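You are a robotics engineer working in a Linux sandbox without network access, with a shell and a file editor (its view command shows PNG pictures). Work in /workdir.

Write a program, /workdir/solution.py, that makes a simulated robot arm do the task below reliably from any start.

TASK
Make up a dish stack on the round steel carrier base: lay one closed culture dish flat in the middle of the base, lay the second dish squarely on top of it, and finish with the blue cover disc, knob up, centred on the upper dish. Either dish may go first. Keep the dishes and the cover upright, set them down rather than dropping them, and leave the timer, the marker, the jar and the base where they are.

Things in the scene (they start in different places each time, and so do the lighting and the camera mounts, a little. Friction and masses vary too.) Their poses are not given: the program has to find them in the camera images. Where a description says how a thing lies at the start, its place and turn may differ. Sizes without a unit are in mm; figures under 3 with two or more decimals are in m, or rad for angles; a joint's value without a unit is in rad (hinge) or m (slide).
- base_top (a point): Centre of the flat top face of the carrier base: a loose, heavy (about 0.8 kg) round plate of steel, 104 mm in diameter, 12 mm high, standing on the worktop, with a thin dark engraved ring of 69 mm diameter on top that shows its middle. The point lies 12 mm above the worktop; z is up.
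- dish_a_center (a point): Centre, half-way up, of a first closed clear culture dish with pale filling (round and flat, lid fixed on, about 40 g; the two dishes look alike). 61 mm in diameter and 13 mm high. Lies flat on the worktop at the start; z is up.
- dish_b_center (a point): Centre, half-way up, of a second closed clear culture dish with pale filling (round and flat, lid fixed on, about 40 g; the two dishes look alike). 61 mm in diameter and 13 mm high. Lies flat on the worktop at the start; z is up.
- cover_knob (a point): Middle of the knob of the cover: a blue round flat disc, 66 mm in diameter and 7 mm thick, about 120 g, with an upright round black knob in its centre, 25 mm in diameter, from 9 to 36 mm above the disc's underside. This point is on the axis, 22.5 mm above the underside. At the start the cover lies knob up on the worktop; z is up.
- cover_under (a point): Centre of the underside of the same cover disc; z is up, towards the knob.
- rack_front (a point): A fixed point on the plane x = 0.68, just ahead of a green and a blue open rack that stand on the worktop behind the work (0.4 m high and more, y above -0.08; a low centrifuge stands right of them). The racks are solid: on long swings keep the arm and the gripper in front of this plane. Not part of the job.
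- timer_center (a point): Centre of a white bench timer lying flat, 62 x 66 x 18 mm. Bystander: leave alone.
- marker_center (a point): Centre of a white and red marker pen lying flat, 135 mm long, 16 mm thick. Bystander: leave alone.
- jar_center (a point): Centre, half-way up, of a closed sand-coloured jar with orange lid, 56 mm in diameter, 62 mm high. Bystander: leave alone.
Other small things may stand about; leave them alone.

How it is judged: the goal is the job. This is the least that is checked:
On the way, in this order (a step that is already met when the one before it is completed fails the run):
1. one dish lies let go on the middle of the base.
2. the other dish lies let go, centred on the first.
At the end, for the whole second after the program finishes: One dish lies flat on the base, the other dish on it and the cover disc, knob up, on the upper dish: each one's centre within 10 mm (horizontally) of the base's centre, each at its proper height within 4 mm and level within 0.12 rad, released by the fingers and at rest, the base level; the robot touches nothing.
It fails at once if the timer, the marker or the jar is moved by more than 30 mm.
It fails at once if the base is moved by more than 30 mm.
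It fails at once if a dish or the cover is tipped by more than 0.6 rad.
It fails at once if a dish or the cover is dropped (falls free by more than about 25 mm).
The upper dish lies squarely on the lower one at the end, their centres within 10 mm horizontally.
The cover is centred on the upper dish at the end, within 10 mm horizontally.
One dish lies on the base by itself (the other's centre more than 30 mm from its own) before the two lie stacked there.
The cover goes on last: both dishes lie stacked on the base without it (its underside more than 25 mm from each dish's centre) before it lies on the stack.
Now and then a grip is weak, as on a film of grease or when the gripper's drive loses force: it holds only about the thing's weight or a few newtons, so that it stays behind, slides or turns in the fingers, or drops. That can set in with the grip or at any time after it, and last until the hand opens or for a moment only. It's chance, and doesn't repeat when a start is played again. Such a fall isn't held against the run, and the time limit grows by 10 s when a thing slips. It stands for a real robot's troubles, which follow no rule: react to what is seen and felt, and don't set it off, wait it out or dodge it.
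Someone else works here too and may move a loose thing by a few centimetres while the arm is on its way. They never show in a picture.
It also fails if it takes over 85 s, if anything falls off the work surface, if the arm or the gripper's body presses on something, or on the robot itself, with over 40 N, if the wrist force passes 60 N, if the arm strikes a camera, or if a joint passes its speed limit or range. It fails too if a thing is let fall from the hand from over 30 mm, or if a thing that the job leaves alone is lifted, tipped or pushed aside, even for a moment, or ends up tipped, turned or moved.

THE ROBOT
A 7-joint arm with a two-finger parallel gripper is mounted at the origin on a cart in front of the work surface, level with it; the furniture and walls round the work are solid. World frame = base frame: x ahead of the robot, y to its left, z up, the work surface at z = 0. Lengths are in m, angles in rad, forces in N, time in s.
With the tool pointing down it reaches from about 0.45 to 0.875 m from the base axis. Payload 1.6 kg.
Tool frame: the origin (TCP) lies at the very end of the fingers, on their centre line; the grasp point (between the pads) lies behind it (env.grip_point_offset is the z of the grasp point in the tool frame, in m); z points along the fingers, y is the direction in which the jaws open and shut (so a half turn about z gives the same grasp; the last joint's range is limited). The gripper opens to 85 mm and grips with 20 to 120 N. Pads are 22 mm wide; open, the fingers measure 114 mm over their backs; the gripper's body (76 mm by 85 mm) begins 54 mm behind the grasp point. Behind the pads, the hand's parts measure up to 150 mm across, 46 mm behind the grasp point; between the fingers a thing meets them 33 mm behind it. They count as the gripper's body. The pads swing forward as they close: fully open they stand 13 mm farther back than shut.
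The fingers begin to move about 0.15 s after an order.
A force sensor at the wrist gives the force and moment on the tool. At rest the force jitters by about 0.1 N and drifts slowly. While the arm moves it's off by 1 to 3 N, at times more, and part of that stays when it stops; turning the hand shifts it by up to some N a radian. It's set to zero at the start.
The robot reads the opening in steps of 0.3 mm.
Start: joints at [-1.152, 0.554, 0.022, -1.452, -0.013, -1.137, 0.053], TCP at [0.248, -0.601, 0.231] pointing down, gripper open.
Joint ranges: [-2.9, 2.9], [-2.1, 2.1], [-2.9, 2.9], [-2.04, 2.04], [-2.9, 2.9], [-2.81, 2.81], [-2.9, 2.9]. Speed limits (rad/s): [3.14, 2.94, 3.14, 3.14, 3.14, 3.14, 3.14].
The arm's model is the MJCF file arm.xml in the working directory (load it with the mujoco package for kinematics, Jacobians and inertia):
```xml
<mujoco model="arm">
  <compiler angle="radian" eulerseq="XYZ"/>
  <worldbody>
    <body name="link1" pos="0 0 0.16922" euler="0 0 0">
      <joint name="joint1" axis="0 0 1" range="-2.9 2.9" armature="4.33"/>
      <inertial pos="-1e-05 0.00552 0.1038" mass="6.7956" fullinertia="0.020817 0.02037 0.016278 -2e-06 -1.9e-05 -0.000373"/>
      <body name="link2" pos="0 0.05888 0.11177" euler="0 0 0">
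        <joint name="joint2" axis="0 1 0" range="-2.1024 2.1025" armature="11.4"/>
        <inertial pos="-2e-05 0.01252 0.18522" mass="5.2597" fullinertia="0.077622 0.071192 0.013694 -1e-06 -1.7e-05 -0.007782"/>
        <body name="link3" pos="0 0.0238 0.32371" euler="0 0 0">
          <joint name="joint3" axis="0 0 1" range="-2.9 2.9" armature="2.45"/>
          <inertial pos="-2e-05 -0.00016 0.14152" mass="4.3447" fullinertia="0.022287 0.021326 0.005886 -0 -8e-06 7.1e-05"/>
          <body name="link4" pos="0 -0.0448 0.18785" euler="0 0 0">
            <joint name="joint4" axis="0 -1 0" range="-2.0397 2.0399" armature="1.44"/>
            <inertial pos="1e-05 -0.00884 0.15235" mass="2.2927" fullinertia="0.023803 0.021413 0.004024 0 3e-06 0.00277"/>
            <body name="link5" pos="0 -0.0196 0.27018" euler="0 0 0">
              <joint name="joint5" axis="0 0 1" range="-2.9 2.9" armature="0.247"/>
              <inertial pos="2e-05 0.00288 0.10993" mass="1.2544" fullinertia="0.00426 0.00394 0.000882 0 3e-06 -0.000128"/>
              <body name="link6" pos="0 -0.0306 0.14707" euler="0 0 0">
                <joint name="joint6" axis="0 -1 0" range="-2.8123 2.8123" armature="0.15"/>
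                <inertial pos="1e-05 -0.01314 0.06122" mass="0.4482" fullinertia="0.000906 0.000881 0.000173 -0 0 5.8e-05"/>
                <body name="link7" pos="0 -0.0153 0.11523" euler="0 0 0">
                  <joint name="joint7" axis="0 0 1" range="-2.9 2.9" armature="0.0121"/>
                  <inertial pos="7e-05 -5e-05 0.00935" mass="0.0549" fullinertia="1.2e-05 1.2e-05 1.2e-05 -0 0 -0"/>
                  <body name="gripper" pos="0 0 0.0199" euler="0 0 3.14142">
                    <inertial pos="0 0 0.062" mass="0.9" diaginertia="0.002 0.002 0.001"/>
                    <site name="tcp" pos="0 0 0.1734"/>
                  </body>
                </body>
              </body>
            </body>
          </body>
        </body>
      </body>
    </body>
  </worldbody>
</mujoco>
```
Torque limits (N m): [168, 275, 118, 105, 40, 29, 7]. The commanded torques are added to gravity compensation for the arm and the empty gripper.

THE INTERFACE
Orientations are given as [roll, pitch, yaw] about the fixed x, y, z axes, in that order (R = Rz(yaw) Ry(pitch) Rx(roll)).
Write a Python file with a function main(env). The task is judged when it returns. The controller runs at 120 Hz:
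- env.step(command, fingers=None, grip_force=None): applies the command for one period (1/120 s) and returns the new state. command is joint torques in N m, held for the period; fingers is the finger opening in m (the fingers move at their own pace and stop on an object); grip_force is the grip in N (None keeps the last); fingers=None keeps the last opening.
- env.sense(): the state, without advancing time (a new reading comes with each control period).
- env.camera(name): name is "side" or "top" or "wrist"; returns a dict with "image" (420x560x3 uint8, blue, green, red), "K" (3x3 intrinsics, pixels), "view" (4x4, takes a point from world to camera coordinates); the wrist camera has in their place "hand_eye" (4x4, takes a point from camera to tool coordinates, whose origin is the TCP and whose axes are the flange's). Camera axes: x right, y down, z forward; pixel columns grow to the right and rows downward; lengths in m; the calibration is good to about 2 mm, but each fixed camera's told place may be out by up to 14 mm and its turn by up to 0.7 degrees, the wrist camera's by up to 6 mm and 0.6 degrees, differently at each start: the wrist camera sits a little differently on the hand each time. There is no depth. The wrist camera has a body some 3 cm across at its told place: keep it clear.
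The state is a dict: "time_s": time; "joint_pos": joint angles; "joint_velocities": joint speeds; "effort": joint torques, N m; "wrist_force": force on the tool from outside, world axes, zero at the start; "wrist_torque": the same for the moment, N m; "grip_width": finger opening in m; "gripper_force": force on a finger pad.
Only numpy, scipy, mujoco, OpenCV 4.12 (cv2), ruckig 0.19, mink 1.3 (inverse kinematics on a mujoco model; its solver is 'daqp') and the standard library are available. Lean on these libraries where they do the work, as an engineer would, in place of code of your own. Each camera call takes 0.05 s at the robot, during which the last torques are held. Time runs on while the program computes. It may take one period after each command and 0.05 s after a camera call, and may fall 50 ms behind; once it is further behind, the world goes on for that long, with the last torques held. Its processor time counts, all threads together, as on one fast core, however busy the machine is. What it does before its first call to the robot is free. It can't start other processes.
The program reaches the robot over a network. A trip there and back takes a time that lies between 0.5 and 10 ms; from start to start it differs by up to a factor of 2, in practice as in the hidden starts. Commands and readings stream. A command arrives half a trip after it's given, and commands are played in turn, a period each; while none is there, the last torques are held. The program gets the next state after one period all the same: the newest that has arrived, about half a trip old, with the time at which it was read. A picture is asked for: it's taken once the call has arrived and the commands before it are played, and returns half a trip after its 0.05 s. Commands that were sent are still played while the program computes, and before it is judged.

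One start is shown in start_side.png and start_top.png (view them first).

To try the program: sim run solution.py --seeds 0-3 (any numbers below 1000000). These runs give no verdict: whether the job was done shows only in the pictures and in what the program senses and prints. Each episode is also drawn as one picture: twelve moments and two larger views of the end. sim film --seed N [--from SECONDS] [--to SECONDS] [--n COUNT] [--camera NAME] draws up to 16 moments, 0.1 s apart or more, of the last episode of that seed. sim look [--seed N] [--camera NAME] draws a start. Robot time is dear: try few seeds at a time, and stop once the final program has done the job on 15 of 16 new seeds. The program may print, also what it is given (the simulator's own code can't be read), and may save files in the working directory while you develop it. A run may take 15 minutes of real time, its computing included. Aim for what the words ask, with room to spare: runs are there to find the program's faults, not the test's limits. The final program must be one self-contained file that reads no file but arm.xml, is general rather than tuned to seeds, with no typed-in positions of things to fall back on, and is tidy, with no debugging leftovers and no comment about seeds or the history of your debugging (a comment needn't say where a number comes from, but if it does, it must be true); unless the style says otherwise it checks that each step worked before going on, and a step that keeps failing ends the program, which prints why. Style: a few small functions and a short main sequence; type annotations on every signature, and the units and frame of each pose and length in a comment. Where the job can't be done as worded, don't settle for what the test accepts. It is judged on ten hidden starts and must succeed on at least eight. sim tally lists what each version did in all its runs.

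View /workdir/start_side.png

View /workdir/start_top.png

```bash
cd /workdir; ls -la; sim --help; sim run --help; sim look --help; sim film --help; nproc; python -V
```

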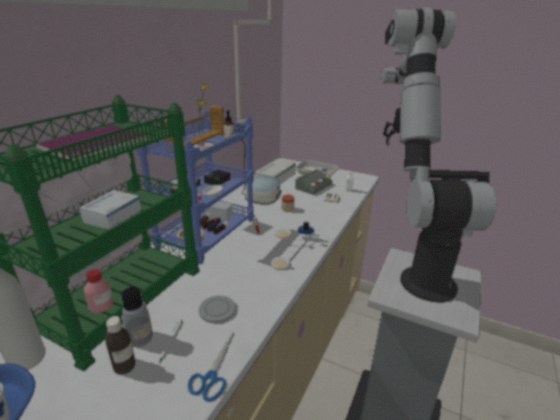

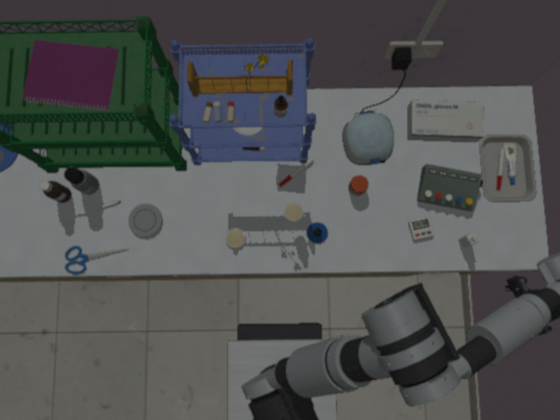

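```text
total 604
drwxr-xr-x  3 agent agent   4096 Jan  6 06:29 .
drwxr-xr-x 23 root  root    4096 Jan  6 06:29 ..
-rw-r--r--  1 agent agent   2410 Jan  1  1970 arm.xml
drwxr-xr-x  2 agent agent   4096 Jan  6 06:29 pics
-rw-r--r--  1 agent agent 322815 Jan  1  1970 start_side.png
-rw-r--r--  1 agent agent 277701 Jan  1  1970 start_top.png
usage: sim [-h] {run,look,film,tally} ...

positional arguments:
  {run,look,film,tally}

options:
  -h, --help            show this help message and exit
usage: sim run [-h] [--seeds SEEDS] [--film] program

positional arguments:
  program

options:
  -h, --help     show this help message and exit
  --seeds SEEDS
  --film
usage: sim look [-h] [--seed SEED] [--camera CAMERA]

options:
  -h, --help       show this help message and exit
  --seed SEED
  --camera CAMERA
usage: sim film [-h] [--seed SEED] [--from START] [--to STOP] [--n N]
                [--camera CAMERA]

options:
  -h, --help       show this help message and exit
  --seed SEED
  --from START
  --to STOP
  --n N
  --camera CAMERA
4
Python 3.13.15
```

```bash
cd /workdir; for s in 1 2 3 4 5 6; do sim look --seed $s --camera top; done; sim look --seed 1 --camera wrist; ls pics
cat > probe.py <<'E'
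import numpy as np, cv2, pickle
def main(env):
    s=env.sense(); print(s, env.grip_point_offset)
    print([a for a in dir(env) if not a.startswith('_')])
    for n in ('top','side','wrist'):
        c=env.camera(n); print(n,{k:v for k,v in c.items() if k!='image'})
        if 'view' in c: print(np.linalg.inv(c['view']))
    for i in range(10):
        s=env.step(np.zeros(7)); print(s['time_s'], s['joint_pos'], s['joint_velocities'])
E
sim run probe.py --seeds 0
```

```text
picture: /workdir/pics/look_1.png
picture: /workdir/pics/look_2.png
picture: /workdir/pics/look_3.png
picture: /workdir/pics/look_4.png
picture: /workdir/pics/look_5.png
picture: /workdir/pics/look_6.png
picture: /workdir/pics/look_7.png
look_1.png
look_2.png
look_3.png
look_4.png
look_5.png
look_6.png
look_7.png
seed 0: ran (1.57 s)
  peaks (forces smoothed over 0.04 s; joint_speed as a share of its limit): {'wrist_N': 0.02, 'joint_speed': 0.0}
  printed:
    {'time_s': 0.0, 'joint_pos': array([-1.15180165,  0.55436964,  0.02246866, -1.45252162, -0.01292323,
           -1.13657537,  0.05280355]), 'joint_velocities': array([-7.81369296e-04, -3.24036216e-04, -6.44537354e-04, -2.55310801e-05,
            3.66988929e-04,  1.19663105e-03,  1.16292792e-04]), 'effort': array([-5.84979468e-02, -4.11814927e+01, -1.64593801e+00,  1.26361692e+01,
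           -5.37852091e-01, -1.14212652e-02,  5.65646689e-02]), 'wrist_force': array([0., 0., 0.]), 'wrist_torque': array([-0.00243556, -0.00157541, -0.00366347]), 'gripper_force': 0.0, 'grip_width': 0.085536} -0.0187
    ['Unreachable', 'camera', 'grip_point_offset', 'sense', 'step']
    top {'K': array([[542.69712472,   0.        , 272.68547462],
           [  0.        , 542.69712472, 205.9466624 ],
           [  0.        ,   0.        ,   1.        ]]), 'view': array([[-3.08299341e-03, -9.99994305e-01,  1.37270685e-03,
             2.69000037e-02],
           [-9.85963471e-01,  2.81057861e-03, -1.66937518e-01,
             5.73066507e-01],
           [ 1.66932710e-01, -1.86810607e-03, -9.85966521e-01,
             1.58942179e+00],
           [ 0.00000000e+00,  0.00000000e+00,  0.00000000e+00,
             1.00000000e+00]])}
    [[-3.08299341e-03 -9.85963471e-01  1.66932710e-01  2.99779089e-01]
     [-9.99994305e-01  2.81057861e-03 -1.86810607e-03  2.82584106e-02]
     [ 1.37270685e-03 -1.66937518e-01 -9.85966521e-01  1.66274604e+00]
     [ 0.00000000e+00  0.00000000e+00  0.00000000e+00  1.00000000e+00]]
    side {'K': array([[366.55936332,   0.        , 275.27457048],
           [  0.        , 366.55936332, 210.01307452],
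           [  0.        ,   0.        ,   1.        ]]), 'view': array([[-0.89620855, -0.44352171, -0.00993617,  0.48036191],
           [-0.19616591,  0.41627533, -0.88782531,  0.21553466],
           [ 0.39790599, -0.7937275 , -0.46007335,  1.17664063],
           [ 0.        ,  0.        ,  0.        ,  1.        ]])}
    [[-0.89620855 -0.19616591  0.39790599  0.00459265]
     [-0.44352171  0.41627533 -0.7937275   1.05726119]
     [-0.00993617 -0.88782531 -0.46007335  0.73747108]
     [ 0.          0.          0.          1.        ]]
    wrist {'K': array([[359.49116506,   0.        , 281.22645109],
           [  0.        , 359.49116506, 201.54744349],
           [  0.        ,   0.        ,   1.        ]]), 'hand_eye': array([[-3.71294661e-04, -9.58851731e-01, -2.83907061e-01,
             7.15317629e-02],
           [ 9.99999869e-01, -4.55924517e-04,  2.32010434e-04,
            -8.06335545e-03],
           [-3.51903796e-04, -2.83906938e-01,  9.58851775e-01,
            -1.41452513e-01],
           [ 0.00000000e+00,  0.00000000e+00,  0.00000000e+00,
             1.00000000e+00]])}
    0.1833 [-1.15180034  0.55436993  0.02246225 -1.45252825 -0.012923   -1.13657314
      0.05280259] [ 3.88939983e-04 -1.37630764e-04  3.31743962e-04  4.44544657e-04
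     -2.75048478e-04 -8.74214833e-05 -2.18559203e-04]
    0.1917 [-1.15179847  0.55437023  0.02246409 -1.45252686 -0.01292377 -1.13657288
      0.05280163] [ 2.27464987e-04  2.37313364e-04  4.16032142e-04  9.10069242e-05
     -7.56238604e-04 -1.61846042e-04  7.99351099e-04]
    0.2 [-1.15179701  0.55437055  0.02246644 -1.45252312 -0.01292118 -1.13657018
      0.05279957] [ 5.17411504e-04  1.02800229e-04  1.13826748e-03 -5.30681888e-05
      1.29949249e-04 -8.22049765e-05 -5.05648414e-05]
    0.2083 [-1.15180196  0.55436834  0.02246341 -1.45252085 -0.01292274 -1.13657183
      0.05279714] [ 3.35091973e-04  1.76315508e-04  6.79606307e-05 -1.81949059e-04
     -3.76304722e-04 -1.73562659e-06 -6.90791217e-06]
    0.2167 [-1.15179854  0.55437013  0.02246696 -1.4525267  -0.01292167 -1.1365703
      0.05280435] [ 0.00047697  0.00019291  0.00087781 -0.00044823  0.00024571 -0.00024824
      0.00047355]
    0.225 [-1.15179989  0.5543671   0.0224653  -1.45252191 -0.01292574 -1.13657151
      0.05280097] [-3.38891722e-04  3.21231477e-04  7.89009218e-04  4.22415264e-04
     -5.68306816e-05 -2.25004774e-05  5.80800160e-04]
    0.2333 [-1.15179975  0.55437118  0.02246152 -1.4525266  -0.01292535 -1.13657259
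      0.05280084] [-3.93570463e-05 -2.72504743e-04 -3.69486198e-04  3.46664177e-04
      5.32412713e-05 -4.74214647e-04 -9.44985697e-05]
    0.2417 [-1.15180081  0.55437148  0.02246114 -1.4525206  -0.01292094 -1.13656812
      0.05279922] [-4.84884216e-06  8.75553467e-05  5.62987584e-05  6.69500330e-06
      5.11880936e-04 -5.56611442e-04 -6.98025726e-05]
    0.25 [-1.15179887  0.55437305  0.02246361 -1.45252432 -0.01292218 -1.13657174
      0.05280008] [ 2.09239549e-04 -2.53306452e-04 -5.91526488e-04 -5.45491349e-05
      5.89540954e-05 -9.06765773e-05 -6.62967245e-04]
    0.2583 [-1.15179863  0.55437602  0.02246594 -1.45252184 -0.01292531 -1.13657145
      0.05279807] [-3.11735486e-05 -3.77794390e-04 -4.19353830e-04 -1.02299359e-05
      6.31174017e-04 -3.30972707e-04 -1.36152511e-04]
seed 0 drawn, picture: /workdir/pics/film_1_0.png
1 run
```

```bash
cd /workdir; python -c "
import cv2,numpy as np
I=[cv2.imread(f'pics/look_{i}.png') for i in range(1,8)]
print([i.shape for i in I])
C=[cv2.resize(i[120:300,60:500],None,fx=2,fy=2,interpolation=cv2.INTER_CUBIC) for i in I[:6]]
cv2.imwrite('m.png',np.vstack([np.hstack(C[i:i+2]) for i in (0,2,4)]))
"
```

View /workdir/m.png

View /workdir/pics/look_7.png

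View /workdir/pics/film_1_0.png

```text
[(420, 560, 3), (420, 560, 3), (420, 560, 3), (420, 560, 3), (420, 560, 3), (420, 560, 3), (420, 560, 3)]
```

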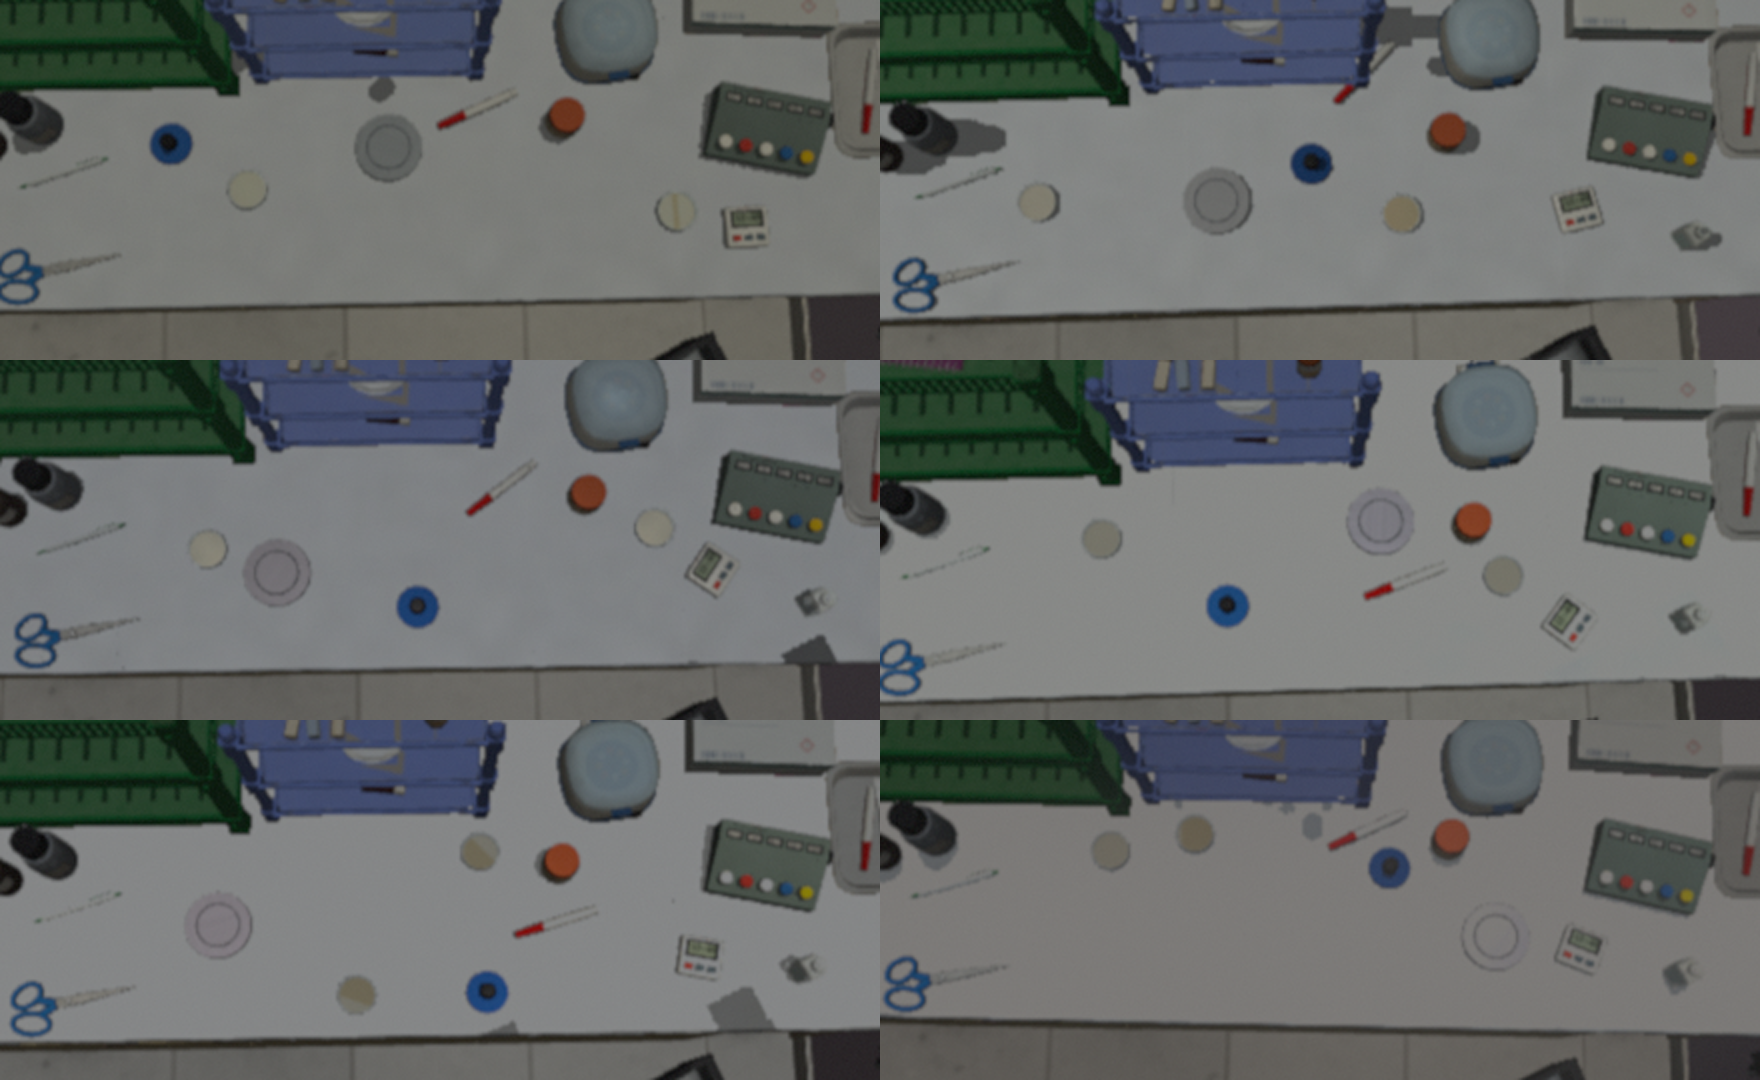

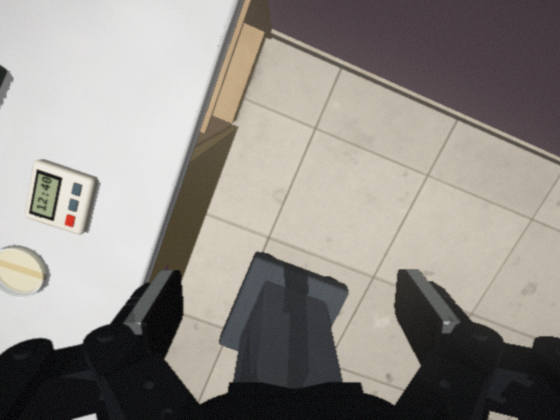

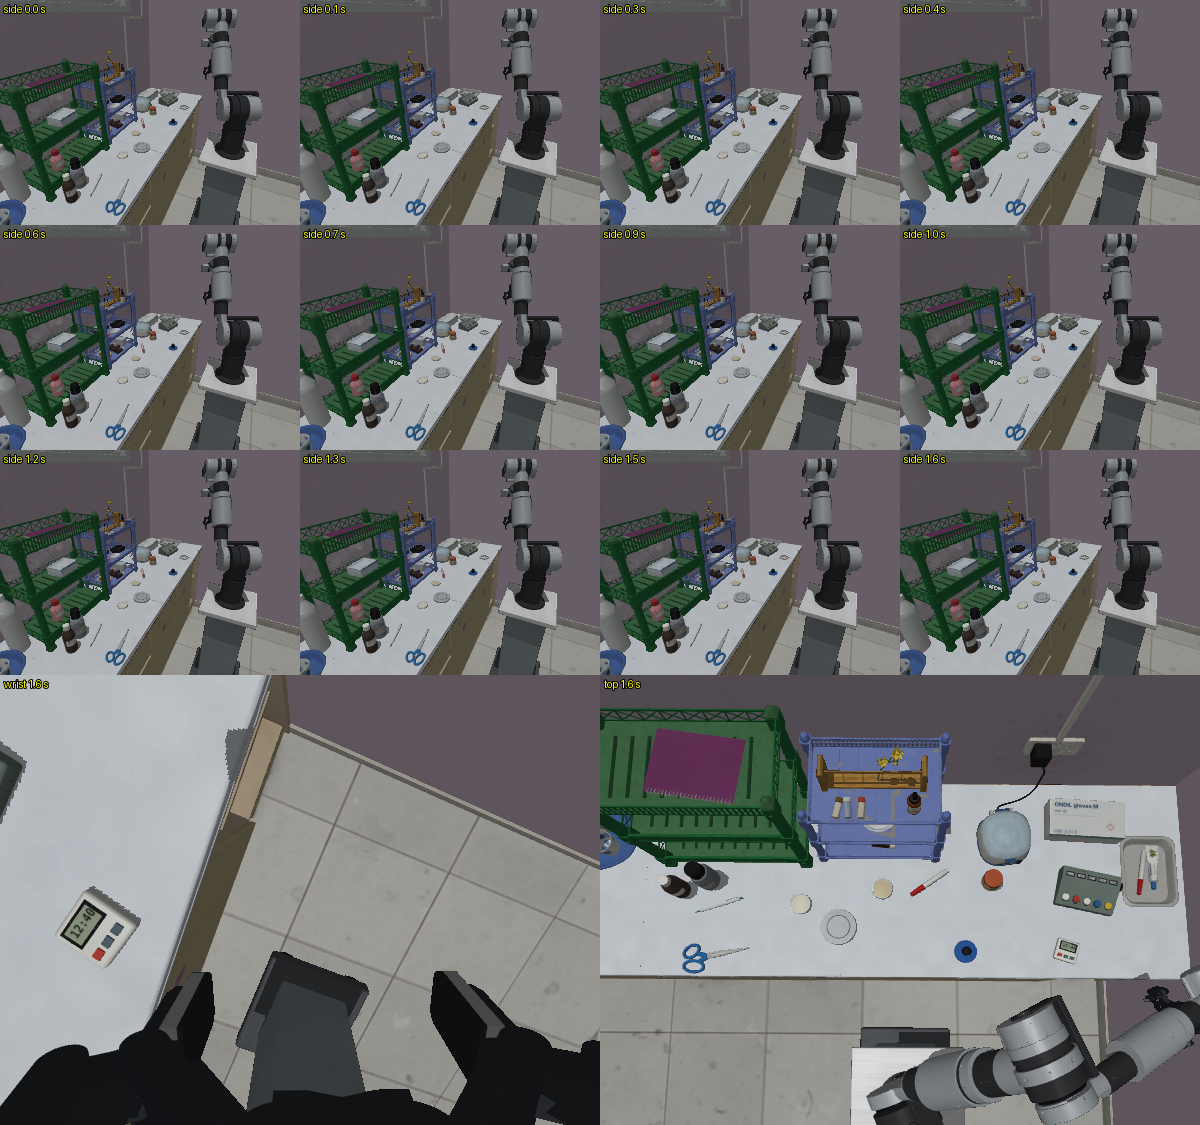

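```bash
cd /workdir; cat > k.py <<'E'
import mujoco, numpy as np, mink, time
np.set_printoptions(precision=3,suppress=True)
m=mujoco.MjModel.from_xml_path('arm.xml'); c=mink.Configuration(m)
q0=np.array([-1.152, 0.554, 0.022, -1.452, -0.013, -1.137, 0.053]); c.update(q0)
print(c.get_transform_frame_to_world('tcp','site').as_matrix())
M=np.zeros((7,7)); 
mujoco.mj_forward(m,c.data)
print(mujoco.__version__)
for i in range(7):
    e=np.zeros(7);e[i]=1;r=np.zeros(7);mujoco.mj_mulM(m,c.data,r,e);M[i]=r
print(M)
t=mink.FrameTask('tcp','site',1,1); p=mink.PostureTask(m,[0,0,.1,0,0,0,0]); p.set_target(np.zeros(7))
lim=[mink.ConfigurationLimit(m)]
for z in (0,.08,.15,.22,.3):
  for x in (.36,.39,.42,.45,.55,.65,.75):
    c.update(np.r_[0,q0[1:]])
    T=np.diag([1.,-1,-1,1]);T[:3,3]=x,0,z
    t.set_target(mink.SE3.from_matrix(T)); t0=time.time()
    for i in range(100): c.integrate_inplace(mink.solve_ik(c,[t,p],.01,'daqp',damping=1e-4,limits=lim),.01)
    print(z,x,c.q,np.linalg.norm(t.compute_error(c)).round(4),round((time.time()-t0)*10,2), c.data.xpos[6])
E
python k.py
for s in $(seq 7 30); do sim look --seed $s --camera top >/dev/null; done; ls pics; sim tally
```

```text
[[ 0.38  -0.925 -0.001  0.247]
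 [-0.925 -0.38   0.001 -0.601]
 [-0.001  0.    -1.     0.231]
 [ 0.     0.     0.     1.   ]]
3.10.0
[[ 6.232 -0.244  0.915 -0.001  0.123  0.007 -0.001]
 [-0.244 14.52   0.16  -0.615  0.033  0.014 -0.   ]
 [ 0.915  0.16   3.088  0.006  0.099  0.021 -0.001]
 [-0.001 -0.615  0.006  2.058 -0.03   0.077  0.   ]
 [ 0.123  0.033  0.099 -0.03   0.284 -0.004  0.   ]
 [ 0.007  0.014  0.021  0.077 -0.004  0.19  -0.   ]
 [-0.001 -0.    -0.001  0.     0.    -0.     0.013]]
0 0.36 [ 0.454  0.804 -0.563 -2.04   0.822 -0.557 -0.706] 0.066 0.07 [0.439 0.011 0.304]
0 0.39 [ 0.385  0.759 -0.456 -2.04   0.68  -0.509 -0.576] 0.0469 0.06 [0.447 0.012 0.305]
0 0.42 [ 0.302  0.719 -0.335 -2.04   0.503 -0.471 -0.411] 0.0307 0.06 [0.458 0.013 0.307]
0 0.45 [ 0.206  0.686 -0.201 -2.04   0.299 -0.448 -0.221] 0.0172 0.06 [0.471 0.014 0.308]
0 0.55 [ 0.05   0.716  0.    -1.888  0.    -0.537  0.05 ] 0.0 0.06 [0.549 0.015 0.309]
0 0.65 [ 0.043  0.832 -0.    -1.602 -0.    -0.708  0.043] 0.0 0.06 [0.649 0.015 0.309]
0 0.75 [ 0.037  0.974 -0.    -1.269 -0.    -0.898  0.037] 0.0 0.06 [0.749 0.015 0.309]
0.08 0.36 [ 0.475  0.575 -0.548 -2.04   0.478 -0.672 -0.389] 0.0646 0.06 [0.433 0.013 0.398]
0.08 0.39 [ 0.382  0.543 -0.422 -2.04   0.365 -0.644 -0.284] 0.0472 0.06 [0.443 0.014 0.396]
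0.08 0.42 [ 0.28   0.518 -0.287 -2.04   0.246 -0.625 -0.173] 0.0311 0.06 [0.455 0.014 0.394]
0.08 0.45 [ 0.173  0.502 -0.148 -2.04   0.126 -0.613 -0.06 ] 0.0158 0.06 [0.467 0.015 0.391]
0.08 0.55 [ 0.05   0.582 -0.    -1.862 -0.    -0.698  0.05 ] 0.0 0.06 [0.549 0.015 0.389]
0.08 0.65 [ 0.043  0.72   0.    -1.577 -0.    -0.845  0.043] 0.0 0.06 [0.649 0.015 0.389]
0.08 0.75 [ 0.037  0.879  0.    -1.243 -0.    -1.019  0.037] 0.0 0.06 [0.749 0.015 0.389]
0.15 0.36 [ 0.414  0.346 -0.424 -2.04   0.199 -0.809 -0.127] 0.0571 0.06 [0.418 0.014 0.479]
0.15 0.39 [ 0.312  0.343 -0.302 -2.04   0.145 -0.79  -0.077] 0.0394 0.06 [0.43  0.015 0.472]
0.15 0.42 [ 0.205  0.342 -0.176 -2.04   0.086 -0.773 -0.022] 0.0224 0.06 [0.442 0.015 0.466]
0.15 0.45 [ 0.098  0.344 -0.046 -2.04   0.023 -0.76   0.038] 0.0058 0.06 [0.455 0.015 0.461]
0.15 0.55 [ 0.05   0.481 -0.    -1.813 -0.    -0.848  0.05 ] 0.0 0.07 [0.549 0.015 0.459]
0.15 0.65 [ 0.043  0.636 -0.    -1.53  -0.    -0.976  0.043] 0.0 0.06 [0.649 0.015 0.459]
0.15 0.75 [ 0.037  0.811  0.    -1.193 -0.    -1.138  0.037] 0.0 0.06 [0.749 0.015 0.459]
0.22 0.36 [ 0.297  0.151 -0.25  -2.04   0.048 -0.966  0.022] 0.0384 0.06 [0.394 0.015 0.548]
0.22 0.39 [ 0.194  0.169 -0.142 -2.04   0.031 -0.94   0.036] 0.021 0.06 [0.408 0.015 0.539]
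0.22 0.42 [ 0.089  0.185 -0.027 -2.04   0.007 -0.918  0.058] 0.004 0.06 [0.423 0.015 0.53 ]
0.22 0.45 [ 0.061  0.228 -0.    -1.987  0.    -0.926  0.062] 0.0 0.06 [0.449 0.015 0.529]
0.22 0.55 [ 0.05   0.396 -0.    -1.742 -0.    -1.003  0.05 ] 0.0 0.06 [0.549 0.015 0.529]
0.22 0.65 [ 0.043  0.567  0.    -1.46  -0.    -1.114  0.043] 0.0 0.06 [0.649 0.015 0.529]
0.22 0.75 [ 0.037  0.757  0.    -1.117 -0.    -1.268  0.037] 0.0 0.06 [0.749 0.015 0.529]
0.3 0.36 [ 0.106 -0.021 -0.029 -2.04  -0.    -1.124  0.077] 0.005 0.06 [0.363 0.015 0.612]
0.3 0.39 [ 0.071  0.028  0.    -1.999  0.    -1.115  0.071] 0.0 0.06 [0.389 0.015 0.609]
0.3 0.42 [ 0.066  0.086 -0.    -1.937  0.    -1.119  0.066] 0.0 0.06 [0.419 0.015 0.609]
0.3 0.45 [ 0.061  0.142 -0.    -1.872  0.    -1.128  0.062] 0.0 0.06 [0.449 0.015 0.609]
0.3 0.55 [ 0.05   0.324  0.    -1.634 -0.    -1.184  0.05 ] 0.0 0.06 [0.549 0.015 0.609]
0.3 0.65 [ 0.043  0.509 -0.    -1.351 -0.    -1.281  0.043] 0.0 0.06 [0.649 0.015 0.609]
0.3 0.75 [ 0.037  0.717  0.    -0.993 -0.    -1.431  0.037] 0.0 0.06 [0.749 0.015 0.609]
film_1_0.png
look_1.png
look_10.png
look_11.png
look_12.png
look_13.png
look_14.png
look_15.png
look_16.png
look_17.png
look_18.png
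look_19.png
look_2.png
look_20.png
look_21.png
look_22.png
look_23.png
look_24.png
look_25.png
look_26.png
look_27.png
look_28.png
look_29.png
look_3.png
look_30.png
look_31.png
look_4.png
look_5.png
look_6.png
look_7.png
look_8.png
look_9.png
version 1, probe.py: 1 runs, on seeds 0; peak wrist force 0 N, highest fall 0 mm, largest shift of a thing to be left alone 0 mm
The program as it stands hasn't run.
```

```bash
cd /workdir; cat > rect.py <<'E'
import cv2,numpy as np
K=np.array([[542.7,0,276],[0,542.7,208],[0,0,1]])
V=np.array([[-3.08299341e-03, -9.99994305e-01,  1.37270685e-03,2.69000037e-02],[-9.85963471e-01,  2.81057861e-03, -1.66937518e-01,5.73066507e-01],[ 1.66932710e-01, -1.86810607e-03, -9.85966521e-01,1.58942179e+00]])
def rect(im,res=.002):
    A=np.array([[0,-res,.76],[-res,0,.6],[0,0,.012],[0,0,1]])
    return cv2.warpPerspective(im,K@V@A,(int(1.2/res),int(.42/res)),flags=cv2.INTER_CUBIC|cv2.WARP_INVERSE_MAP)
if __name__=='__main__':
    R=[]
    for i in range(8,32):
        r=rect(cv2.imread(f'pics/look_{i}.png'))
        for x in (.45,.5,.68): r[int((.76-x)/.002),::6]=0,0,255
        R.append(cv2.convertScaleAbs(r,alpha=1.4))
    cv2.imwrite('m.png',np.vstack([np.hstack(R[i:i+3]) for i in range(0,24,3)]))
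E
python rect.py
```

View /workdir/m.png

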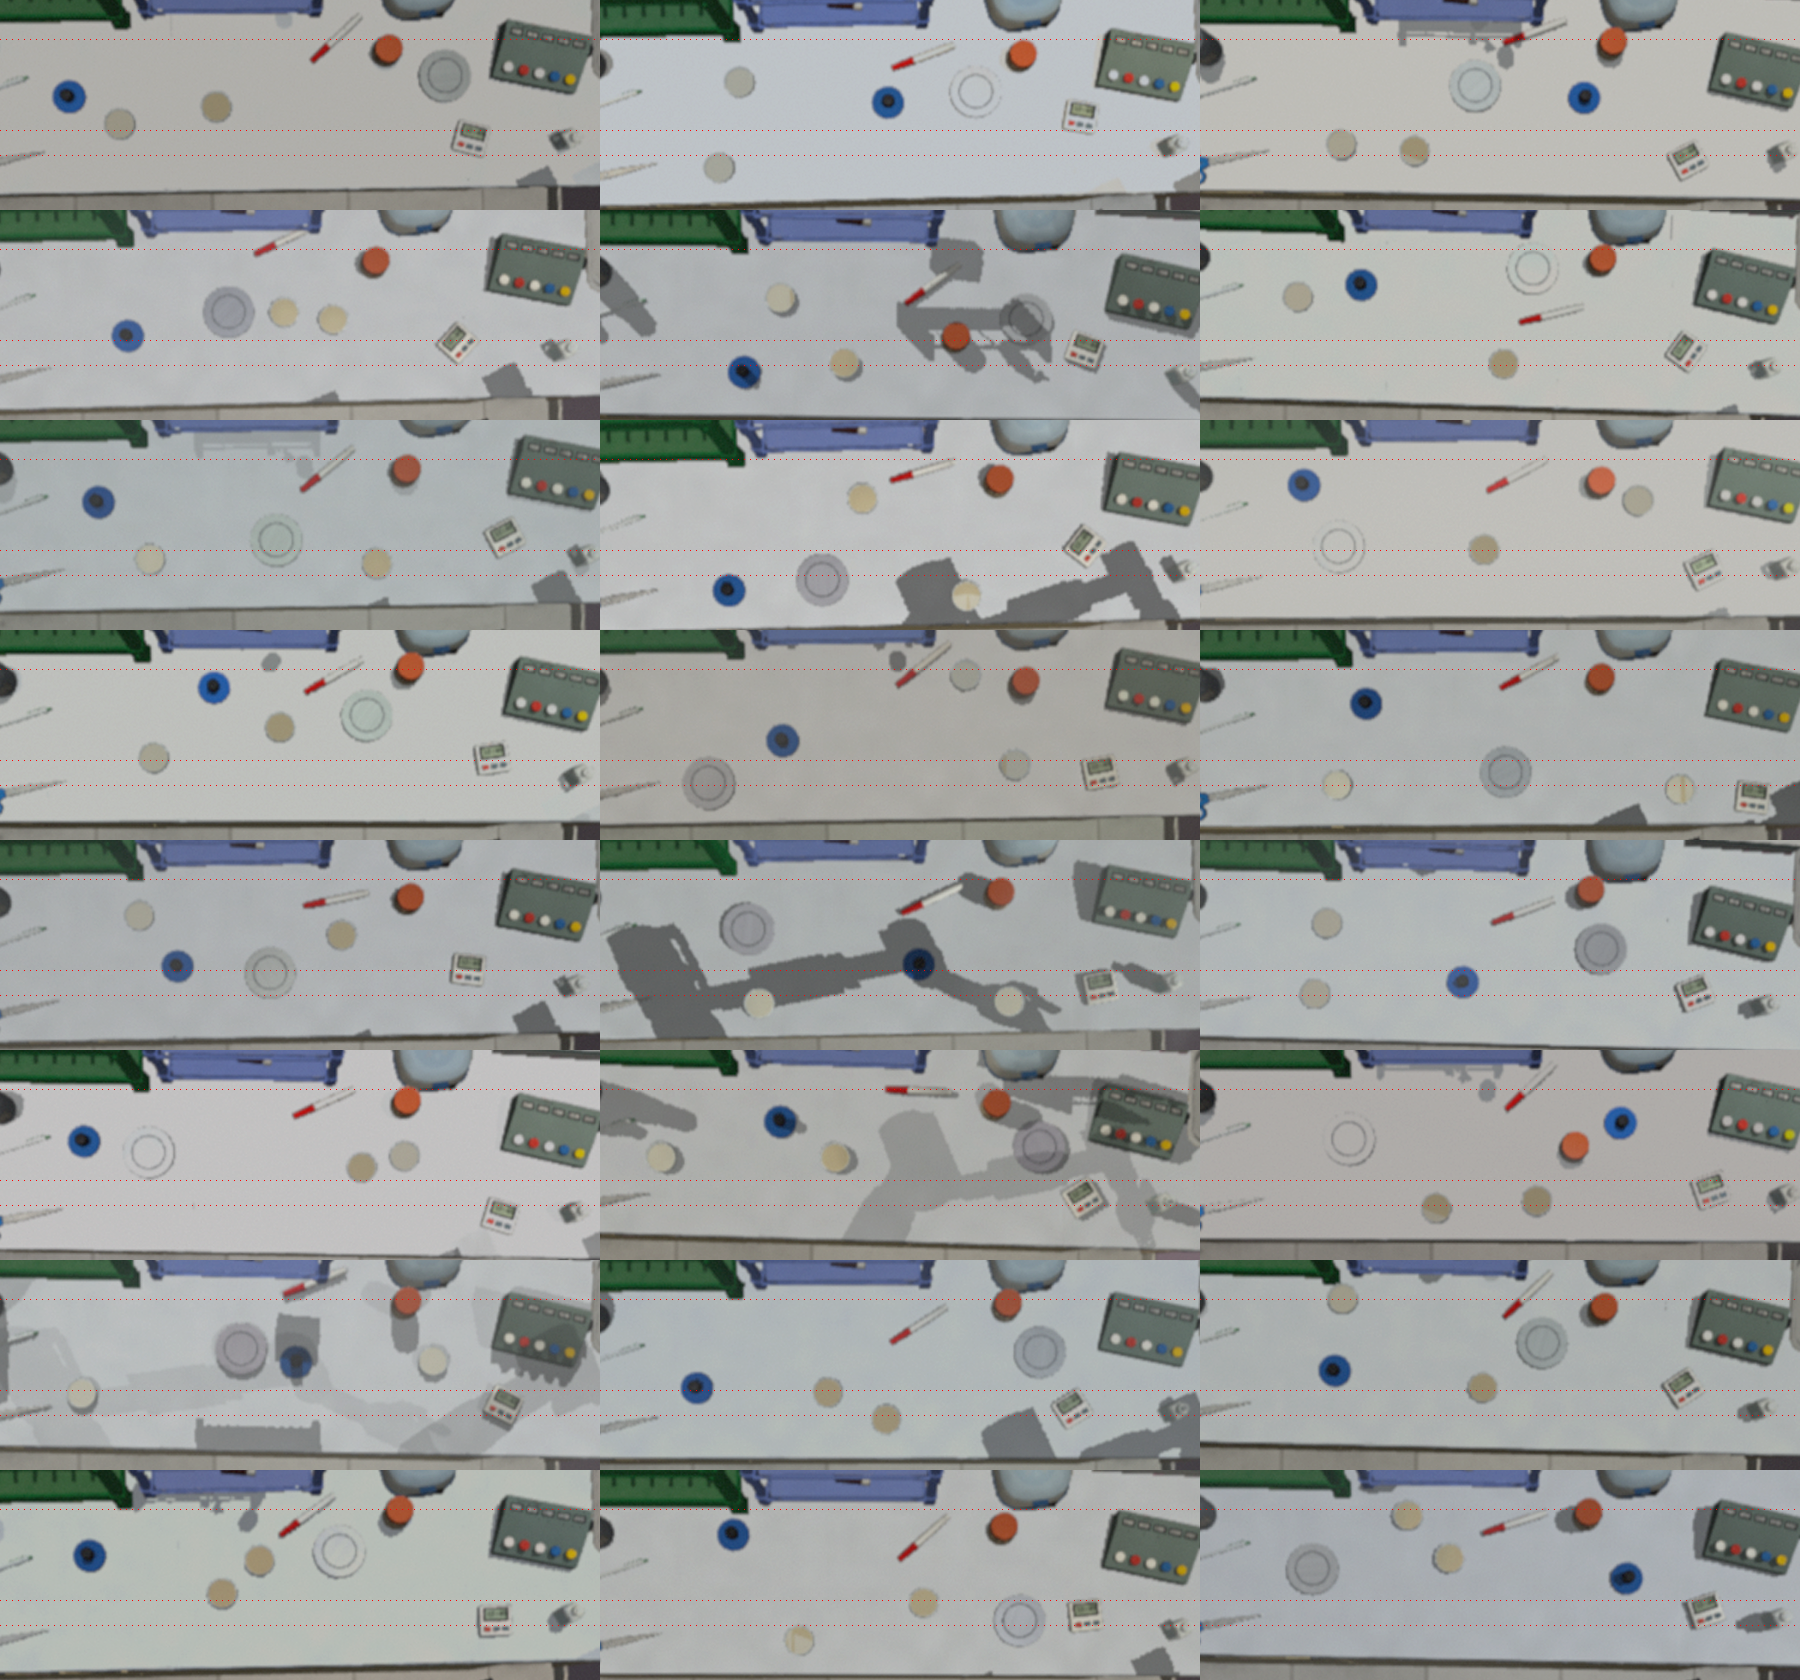

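```bash
cd /workdir; cat > det0.py <<'E'
import cv2,numpy as np,time
from rect import rect
RES=.002
def field(im):
    L=np.log(cv2.GaussianBlur(im.astype(np.float32),(0,0),.7)+8)
    gx,gy=cv2.Sobel(L,-1,1,0)/8,cv2.Sobel(L,-1,0,1)/8
    a,b,e=(gx*gx-gy*gy).sum(2),(2*gx*gy).sum(2),(gx*gx+gy*gy).sum(2)
    return a/(e+3*.006**2),b/(e+3*.006**2),L
def ring(a,b,r):
    n=int(r/RES)+4; y,x=np.mgrid[-n:n+1,-n:n+1]; d=np.hypot(x,y); p=2*np.arctan2(y,x)
    w=np.exp(-.5*((d-r/RES)/1.)**2); w/=w.sum()
    return cv2.filter2D(a,-1,w*np.cos(p))+cv2.filter2D(b,-1,w*np.sin(p))
def band(f,r0,r1):
    n=int(r1/RES)+1; y,x=np.mgrid[-n:n+1,-n:n+1]; d=np.hypot(x,y)*RES
    w=((d>=r0)&(d<=r1))*1.; return cv2.filter2D(f,-1,w/w.sum())
def peaks(s,n):
    s=s.copy();o=[]
    for i in range(n):
        _,v,_,p=cv2.minMaxLoc(s);o.append((p,v));cv2.circle(s,p,20,-1,-1)
    return o
for i in [1,2,3,4,5,6]+list(range(8,32)):
    im=rect(cv2.imread(f'pics/look_{i}.png'))
    a,b,L=field(im)
    yel=(L[...,2]+L[...,1])/2-L[...,0]; red=L[...,2]-L[...,1]
    yel-=np.median(yel); red-=np.median(red)
    Y,Rd=band(yel,0,.026),band(red,0,.026)
    print(i,end=' ')
    for nm,s,n in(('B',(ring(a,b,.0345)+ring(a,b,.052))/2,2),('D',ring(a,b,.0305)*(Y>.03)*(Rd<.25),3),('C',ring(a,b,.033)*(Y<-.3),2)):
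        print(nm,*[f'{v:.2f}({Y[p[1],p[0]]:.2f},{Rd[p[1],p[0]]:.2f})' for p,v in peaks(s,n)],end=' | ')
    print()
E
python det0.py
```

```text
1 B 0.83(-0.01,-0.01) 0.49(-0.63,-0.46) | D 0.75(0.12,0.02) 0.75(0.10,0.01) 0.58(0.09,0.01) | C 0.99(-0.63,-0.46) 0.21(-0.34,-0.10) | 
2 B 0.81(0.01,0.01) 0.49(0.71,0.61) | D 0.88(0.21,0.07) 0.80(0.11,0.03) 0.55(0.09,0.01) | C 0.98(-0.61,-0.42) 0.40(-0.37,-0.10) | 
3 B 0.80(0.00,0.04) 0.48(-0.67,-0.51) | D 0.77(0.12,0.03) 0.76(0.12,0.03) 0.47(0.09,0.00) | C 0.98(-0.67,-0.51) 0.42(-0.36,-0.10) | 
4 B 0.75(-0.05,0.02) 0.48(-0.71,-0.60) | D 0.89(0.09,0.02) 0.89(0.09,0.02) 0.47(0.16,-0.13) | C 0.99(-0.71,-0.60) 0.33(-0.36,-0.11) | 
5 B 0.78(-0.01,0.05) 0.52(-0.71,-0.55) | D 0.93(0.16,0.04) 0.90(0.17,0.05) 0.52(0.07,-0.00) | C 0.98(-0.71,-0.55) 0.38(-0.40,-0.12) | 
6 B 0.70(-0.01,0.00) 0.49(-0.42,-0.21) | D 0.95(0.16,0.05) 0.89(0.08,0.02) 0.51(0.06,-0.09) | C 0.98(-0.42,-0.21) 0.36(-0.34,-0.09) | 
8 B 0.83(-0.02,-0.03) 0.49(-0.69,-0.52) | D 0.95(0.20,0.06) 0.91(0.09,0.02) 0.53(0.04,-0.02) | C 0.99(-0.69,-0.52) 0.33(-0.40,-0.12) | 
9 B 0.65(0.01,0.00) 0.49(0.82,0.67) | D 0.90(0.09,0.02) 0.89(0.09,0.02) 0.54(0.10,0.02) | C 0.98(-0.63,-0.51) 0.35(-0.40,-0.12) | 
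10 B 0.72(-0.04,-0.04) 0.48(-0.72,-0.55) | D 0.93(0.17,0.05) 0.88(0.09,0.02) 0.53(0.16,-0.11) | C 0.98(-0.72,-0.55) 0.40(-0.40,-0.12) | 
11 B 0.83(-0.04,-0.01) 0.48(-0.44,-0.25) | D 0.84(0.20,0.06) 0.83(0.19,0.06) 0.50(0.09,0.01) | C 0.98(-0.44,-0.25) 0.35(-0.35,-0.09) | 
12 B 0.62(0.01,0.00) 0.48(-0.62,-0.44) | D 0.79(0.21,0.07) 0.71(0.12,0.04) 0.57(0.09,0.01) | C 0.97(-0.62,-0.44) 0.35(-0.36,-0.10) | 
13 B 0.68(-0.00,-0.00) 0.48(-0.69,-0.52) | D 0.94(0.21,0.08) 0.90(0.10,0.04) 0.47(0.12,-0.11) | C 0.98(-0.69,-0.52) 0.43(-0.39,-0.09) | 
14 B 0.71(0.02,-0.03) 0.50(0.49,0.53) | D 0.87(0.23,0.08) 0.76(0.12,0.04) 0.54(0.08,0.01) | C 0.99(-0.39,-0.21) 0.26(-0.31,-0.08) | 
15 B 0.80(-0.02,0.01) 0.49(0.70,0.61) | D 0.83(0.23,0.07) 0.78(0.17,0.05) 0.50(0.09,-0.00) | C 0.98(-0.63,-0.48) 0.34(-0.36,-0.10) | 
16 B 0.66(-0.00,-0.00) 0.48(-0.44,-0.25) | D 0.93(0.17,0.05) 0.87(0.08,0.02) 0.49(0.04,-0.01) | C 0.99(-0.44,-0.25) 0.38(-0.36,-0.10) | 
17 B 0.75(-0.01,-0.05) 0.48(-0.74,-0.57) | D 0.95(0.20,0.06) 0.88(0.09,0.02) 0.50(0.15,-0.12) | C 0.98(-0.74,-0.57) 0.39(-0.40,-0.12) | 
18 B 0.78(-0.01,0.00) 0.49(-0.37,-0.20) | D 0.77(0.04,-0.00) 0.51(0.10,-0.05) 0.49(0.08,-0.00) | C 0.98(-0.37,-0.20) 0.34(-0.37,-0.12) | 
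19 B 0.81(-0.02,-0.02) 0.48(-0.62,-0.44) | D 0.78(0.14,0.04) 0.70(0.11,0.03) 0.55(0.09,0.01) | C 0.99(-0.62,-0.44) 0.31(-0.37,-0.10) | 
20 B 0.79(0.02,-0.00) 0.48(-0.39,-0.21) | D 0.92(0.20,0.07) 0.84(0.09,0.03) 0.50(0.09,0.00) | C 0.99(-0.39,-0.21) 0.37(-0.34,-0.09) | 
21 B 0.80(-0.02,0.01) 0.54(-0.48,-0.30) | D 0.95(0.10,0.03) 0.76(0.11,0.03) 0.51(0.06,-0.00) | C 0.95(-0.48,-0.31) 0.32(-0.35,-0.09) | 
22 B 0.84(-0.02,0.01) 0.49(-0.42,-0.21) | D 0.89(0.10,0.04) 0.84(0.10,0.04) 0.51(0.07,0.01) | C 0.98(-0.42,-0.21) 0.31(-0.34,-0.07) | 
23 B 0.66(-0.00,-0.00) 0.48(-0.66,-0.52) | D 0.95(0.20,0.06) 0.90(0.09,0.02) 0.51(0.06,-0.00) | C 0.99(-0.66,-0.52) 0.28(-0.41,-0.12) | 
24 B 0.69(-0.03,0.03) 0.48(-0.62,-0.46) | D 0.76(0.11,0.03) 0.75(0.21,0.07) 0.57(0.09,0.01) | C 0.98(-0.62,-0.46) 0.36(-0.36,-0.10) | 
25 B 0.65(-0.00,-0.00) 0.48(-0.72,-0.56) | D 0.93(0.19,0.06) 0.93(0.17,0.05) 0.49(0.12,-0.16) | C 0.99(-0.72,-0.56) 0.36(-0.40,-0.12) | 
26 B 0.79(-0.01,0.03) 0.56(-0.25,-0.12) | D 0.75(0.08,0.02) 0.75(0.09,0.02) 0.61(0.07,0.01) | C 0.40(-0.34,-0.09) 0.32(-0.34,-0.09) | 
27 B 0.80(-0.03,-0.00) 0.48(-0.52,-0.32) | D 0.93(0.23,0.10) 0.91(0.23,0.10) 0.44(0.07,0.01) | C 0.99(-0.52,-0.32) 0.30(-0.35,-0.08) | 
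28 B 0.81(-0.01,-0.02) 0.51(0.72,0.62) | D 0.92(0.23,0.09) 0.83(0.12,0.04) 0.50(0.08,0.01) | C 0.99(-0.65,-0.48) 0.34(-0.36,-0.09) | 
29 B 0.71(-0.01,0.01) 0.49(-0.67,-0.46) | D 0.92(0.22,0.11) 0.92(0.23,0.12) 0.55(0.09,-0.10) | C 0.99(-0.67,-0.46) 0.30(-0.37,-0.06) | 
30 B 0.76(-0.04,-0.01) 0.48(-0.65,-0.47) | D 0.88(0.21,0.07) 0.83(0.14,0.04) 0.50(0.10,0.01) | C 0.98(-0.65,-0.47) 0.32(-0.37,-0.10) | 
31 B 0.80(0.02,0.01) 0.48(-0.58,-0.43) | D 0.88(0.21,0.07) 0.85(0.21,0.07) 0.55(0.09,0.01) | C 0.98(-0.58,-0.43) 0.38(-0.34,-0.09) |
```

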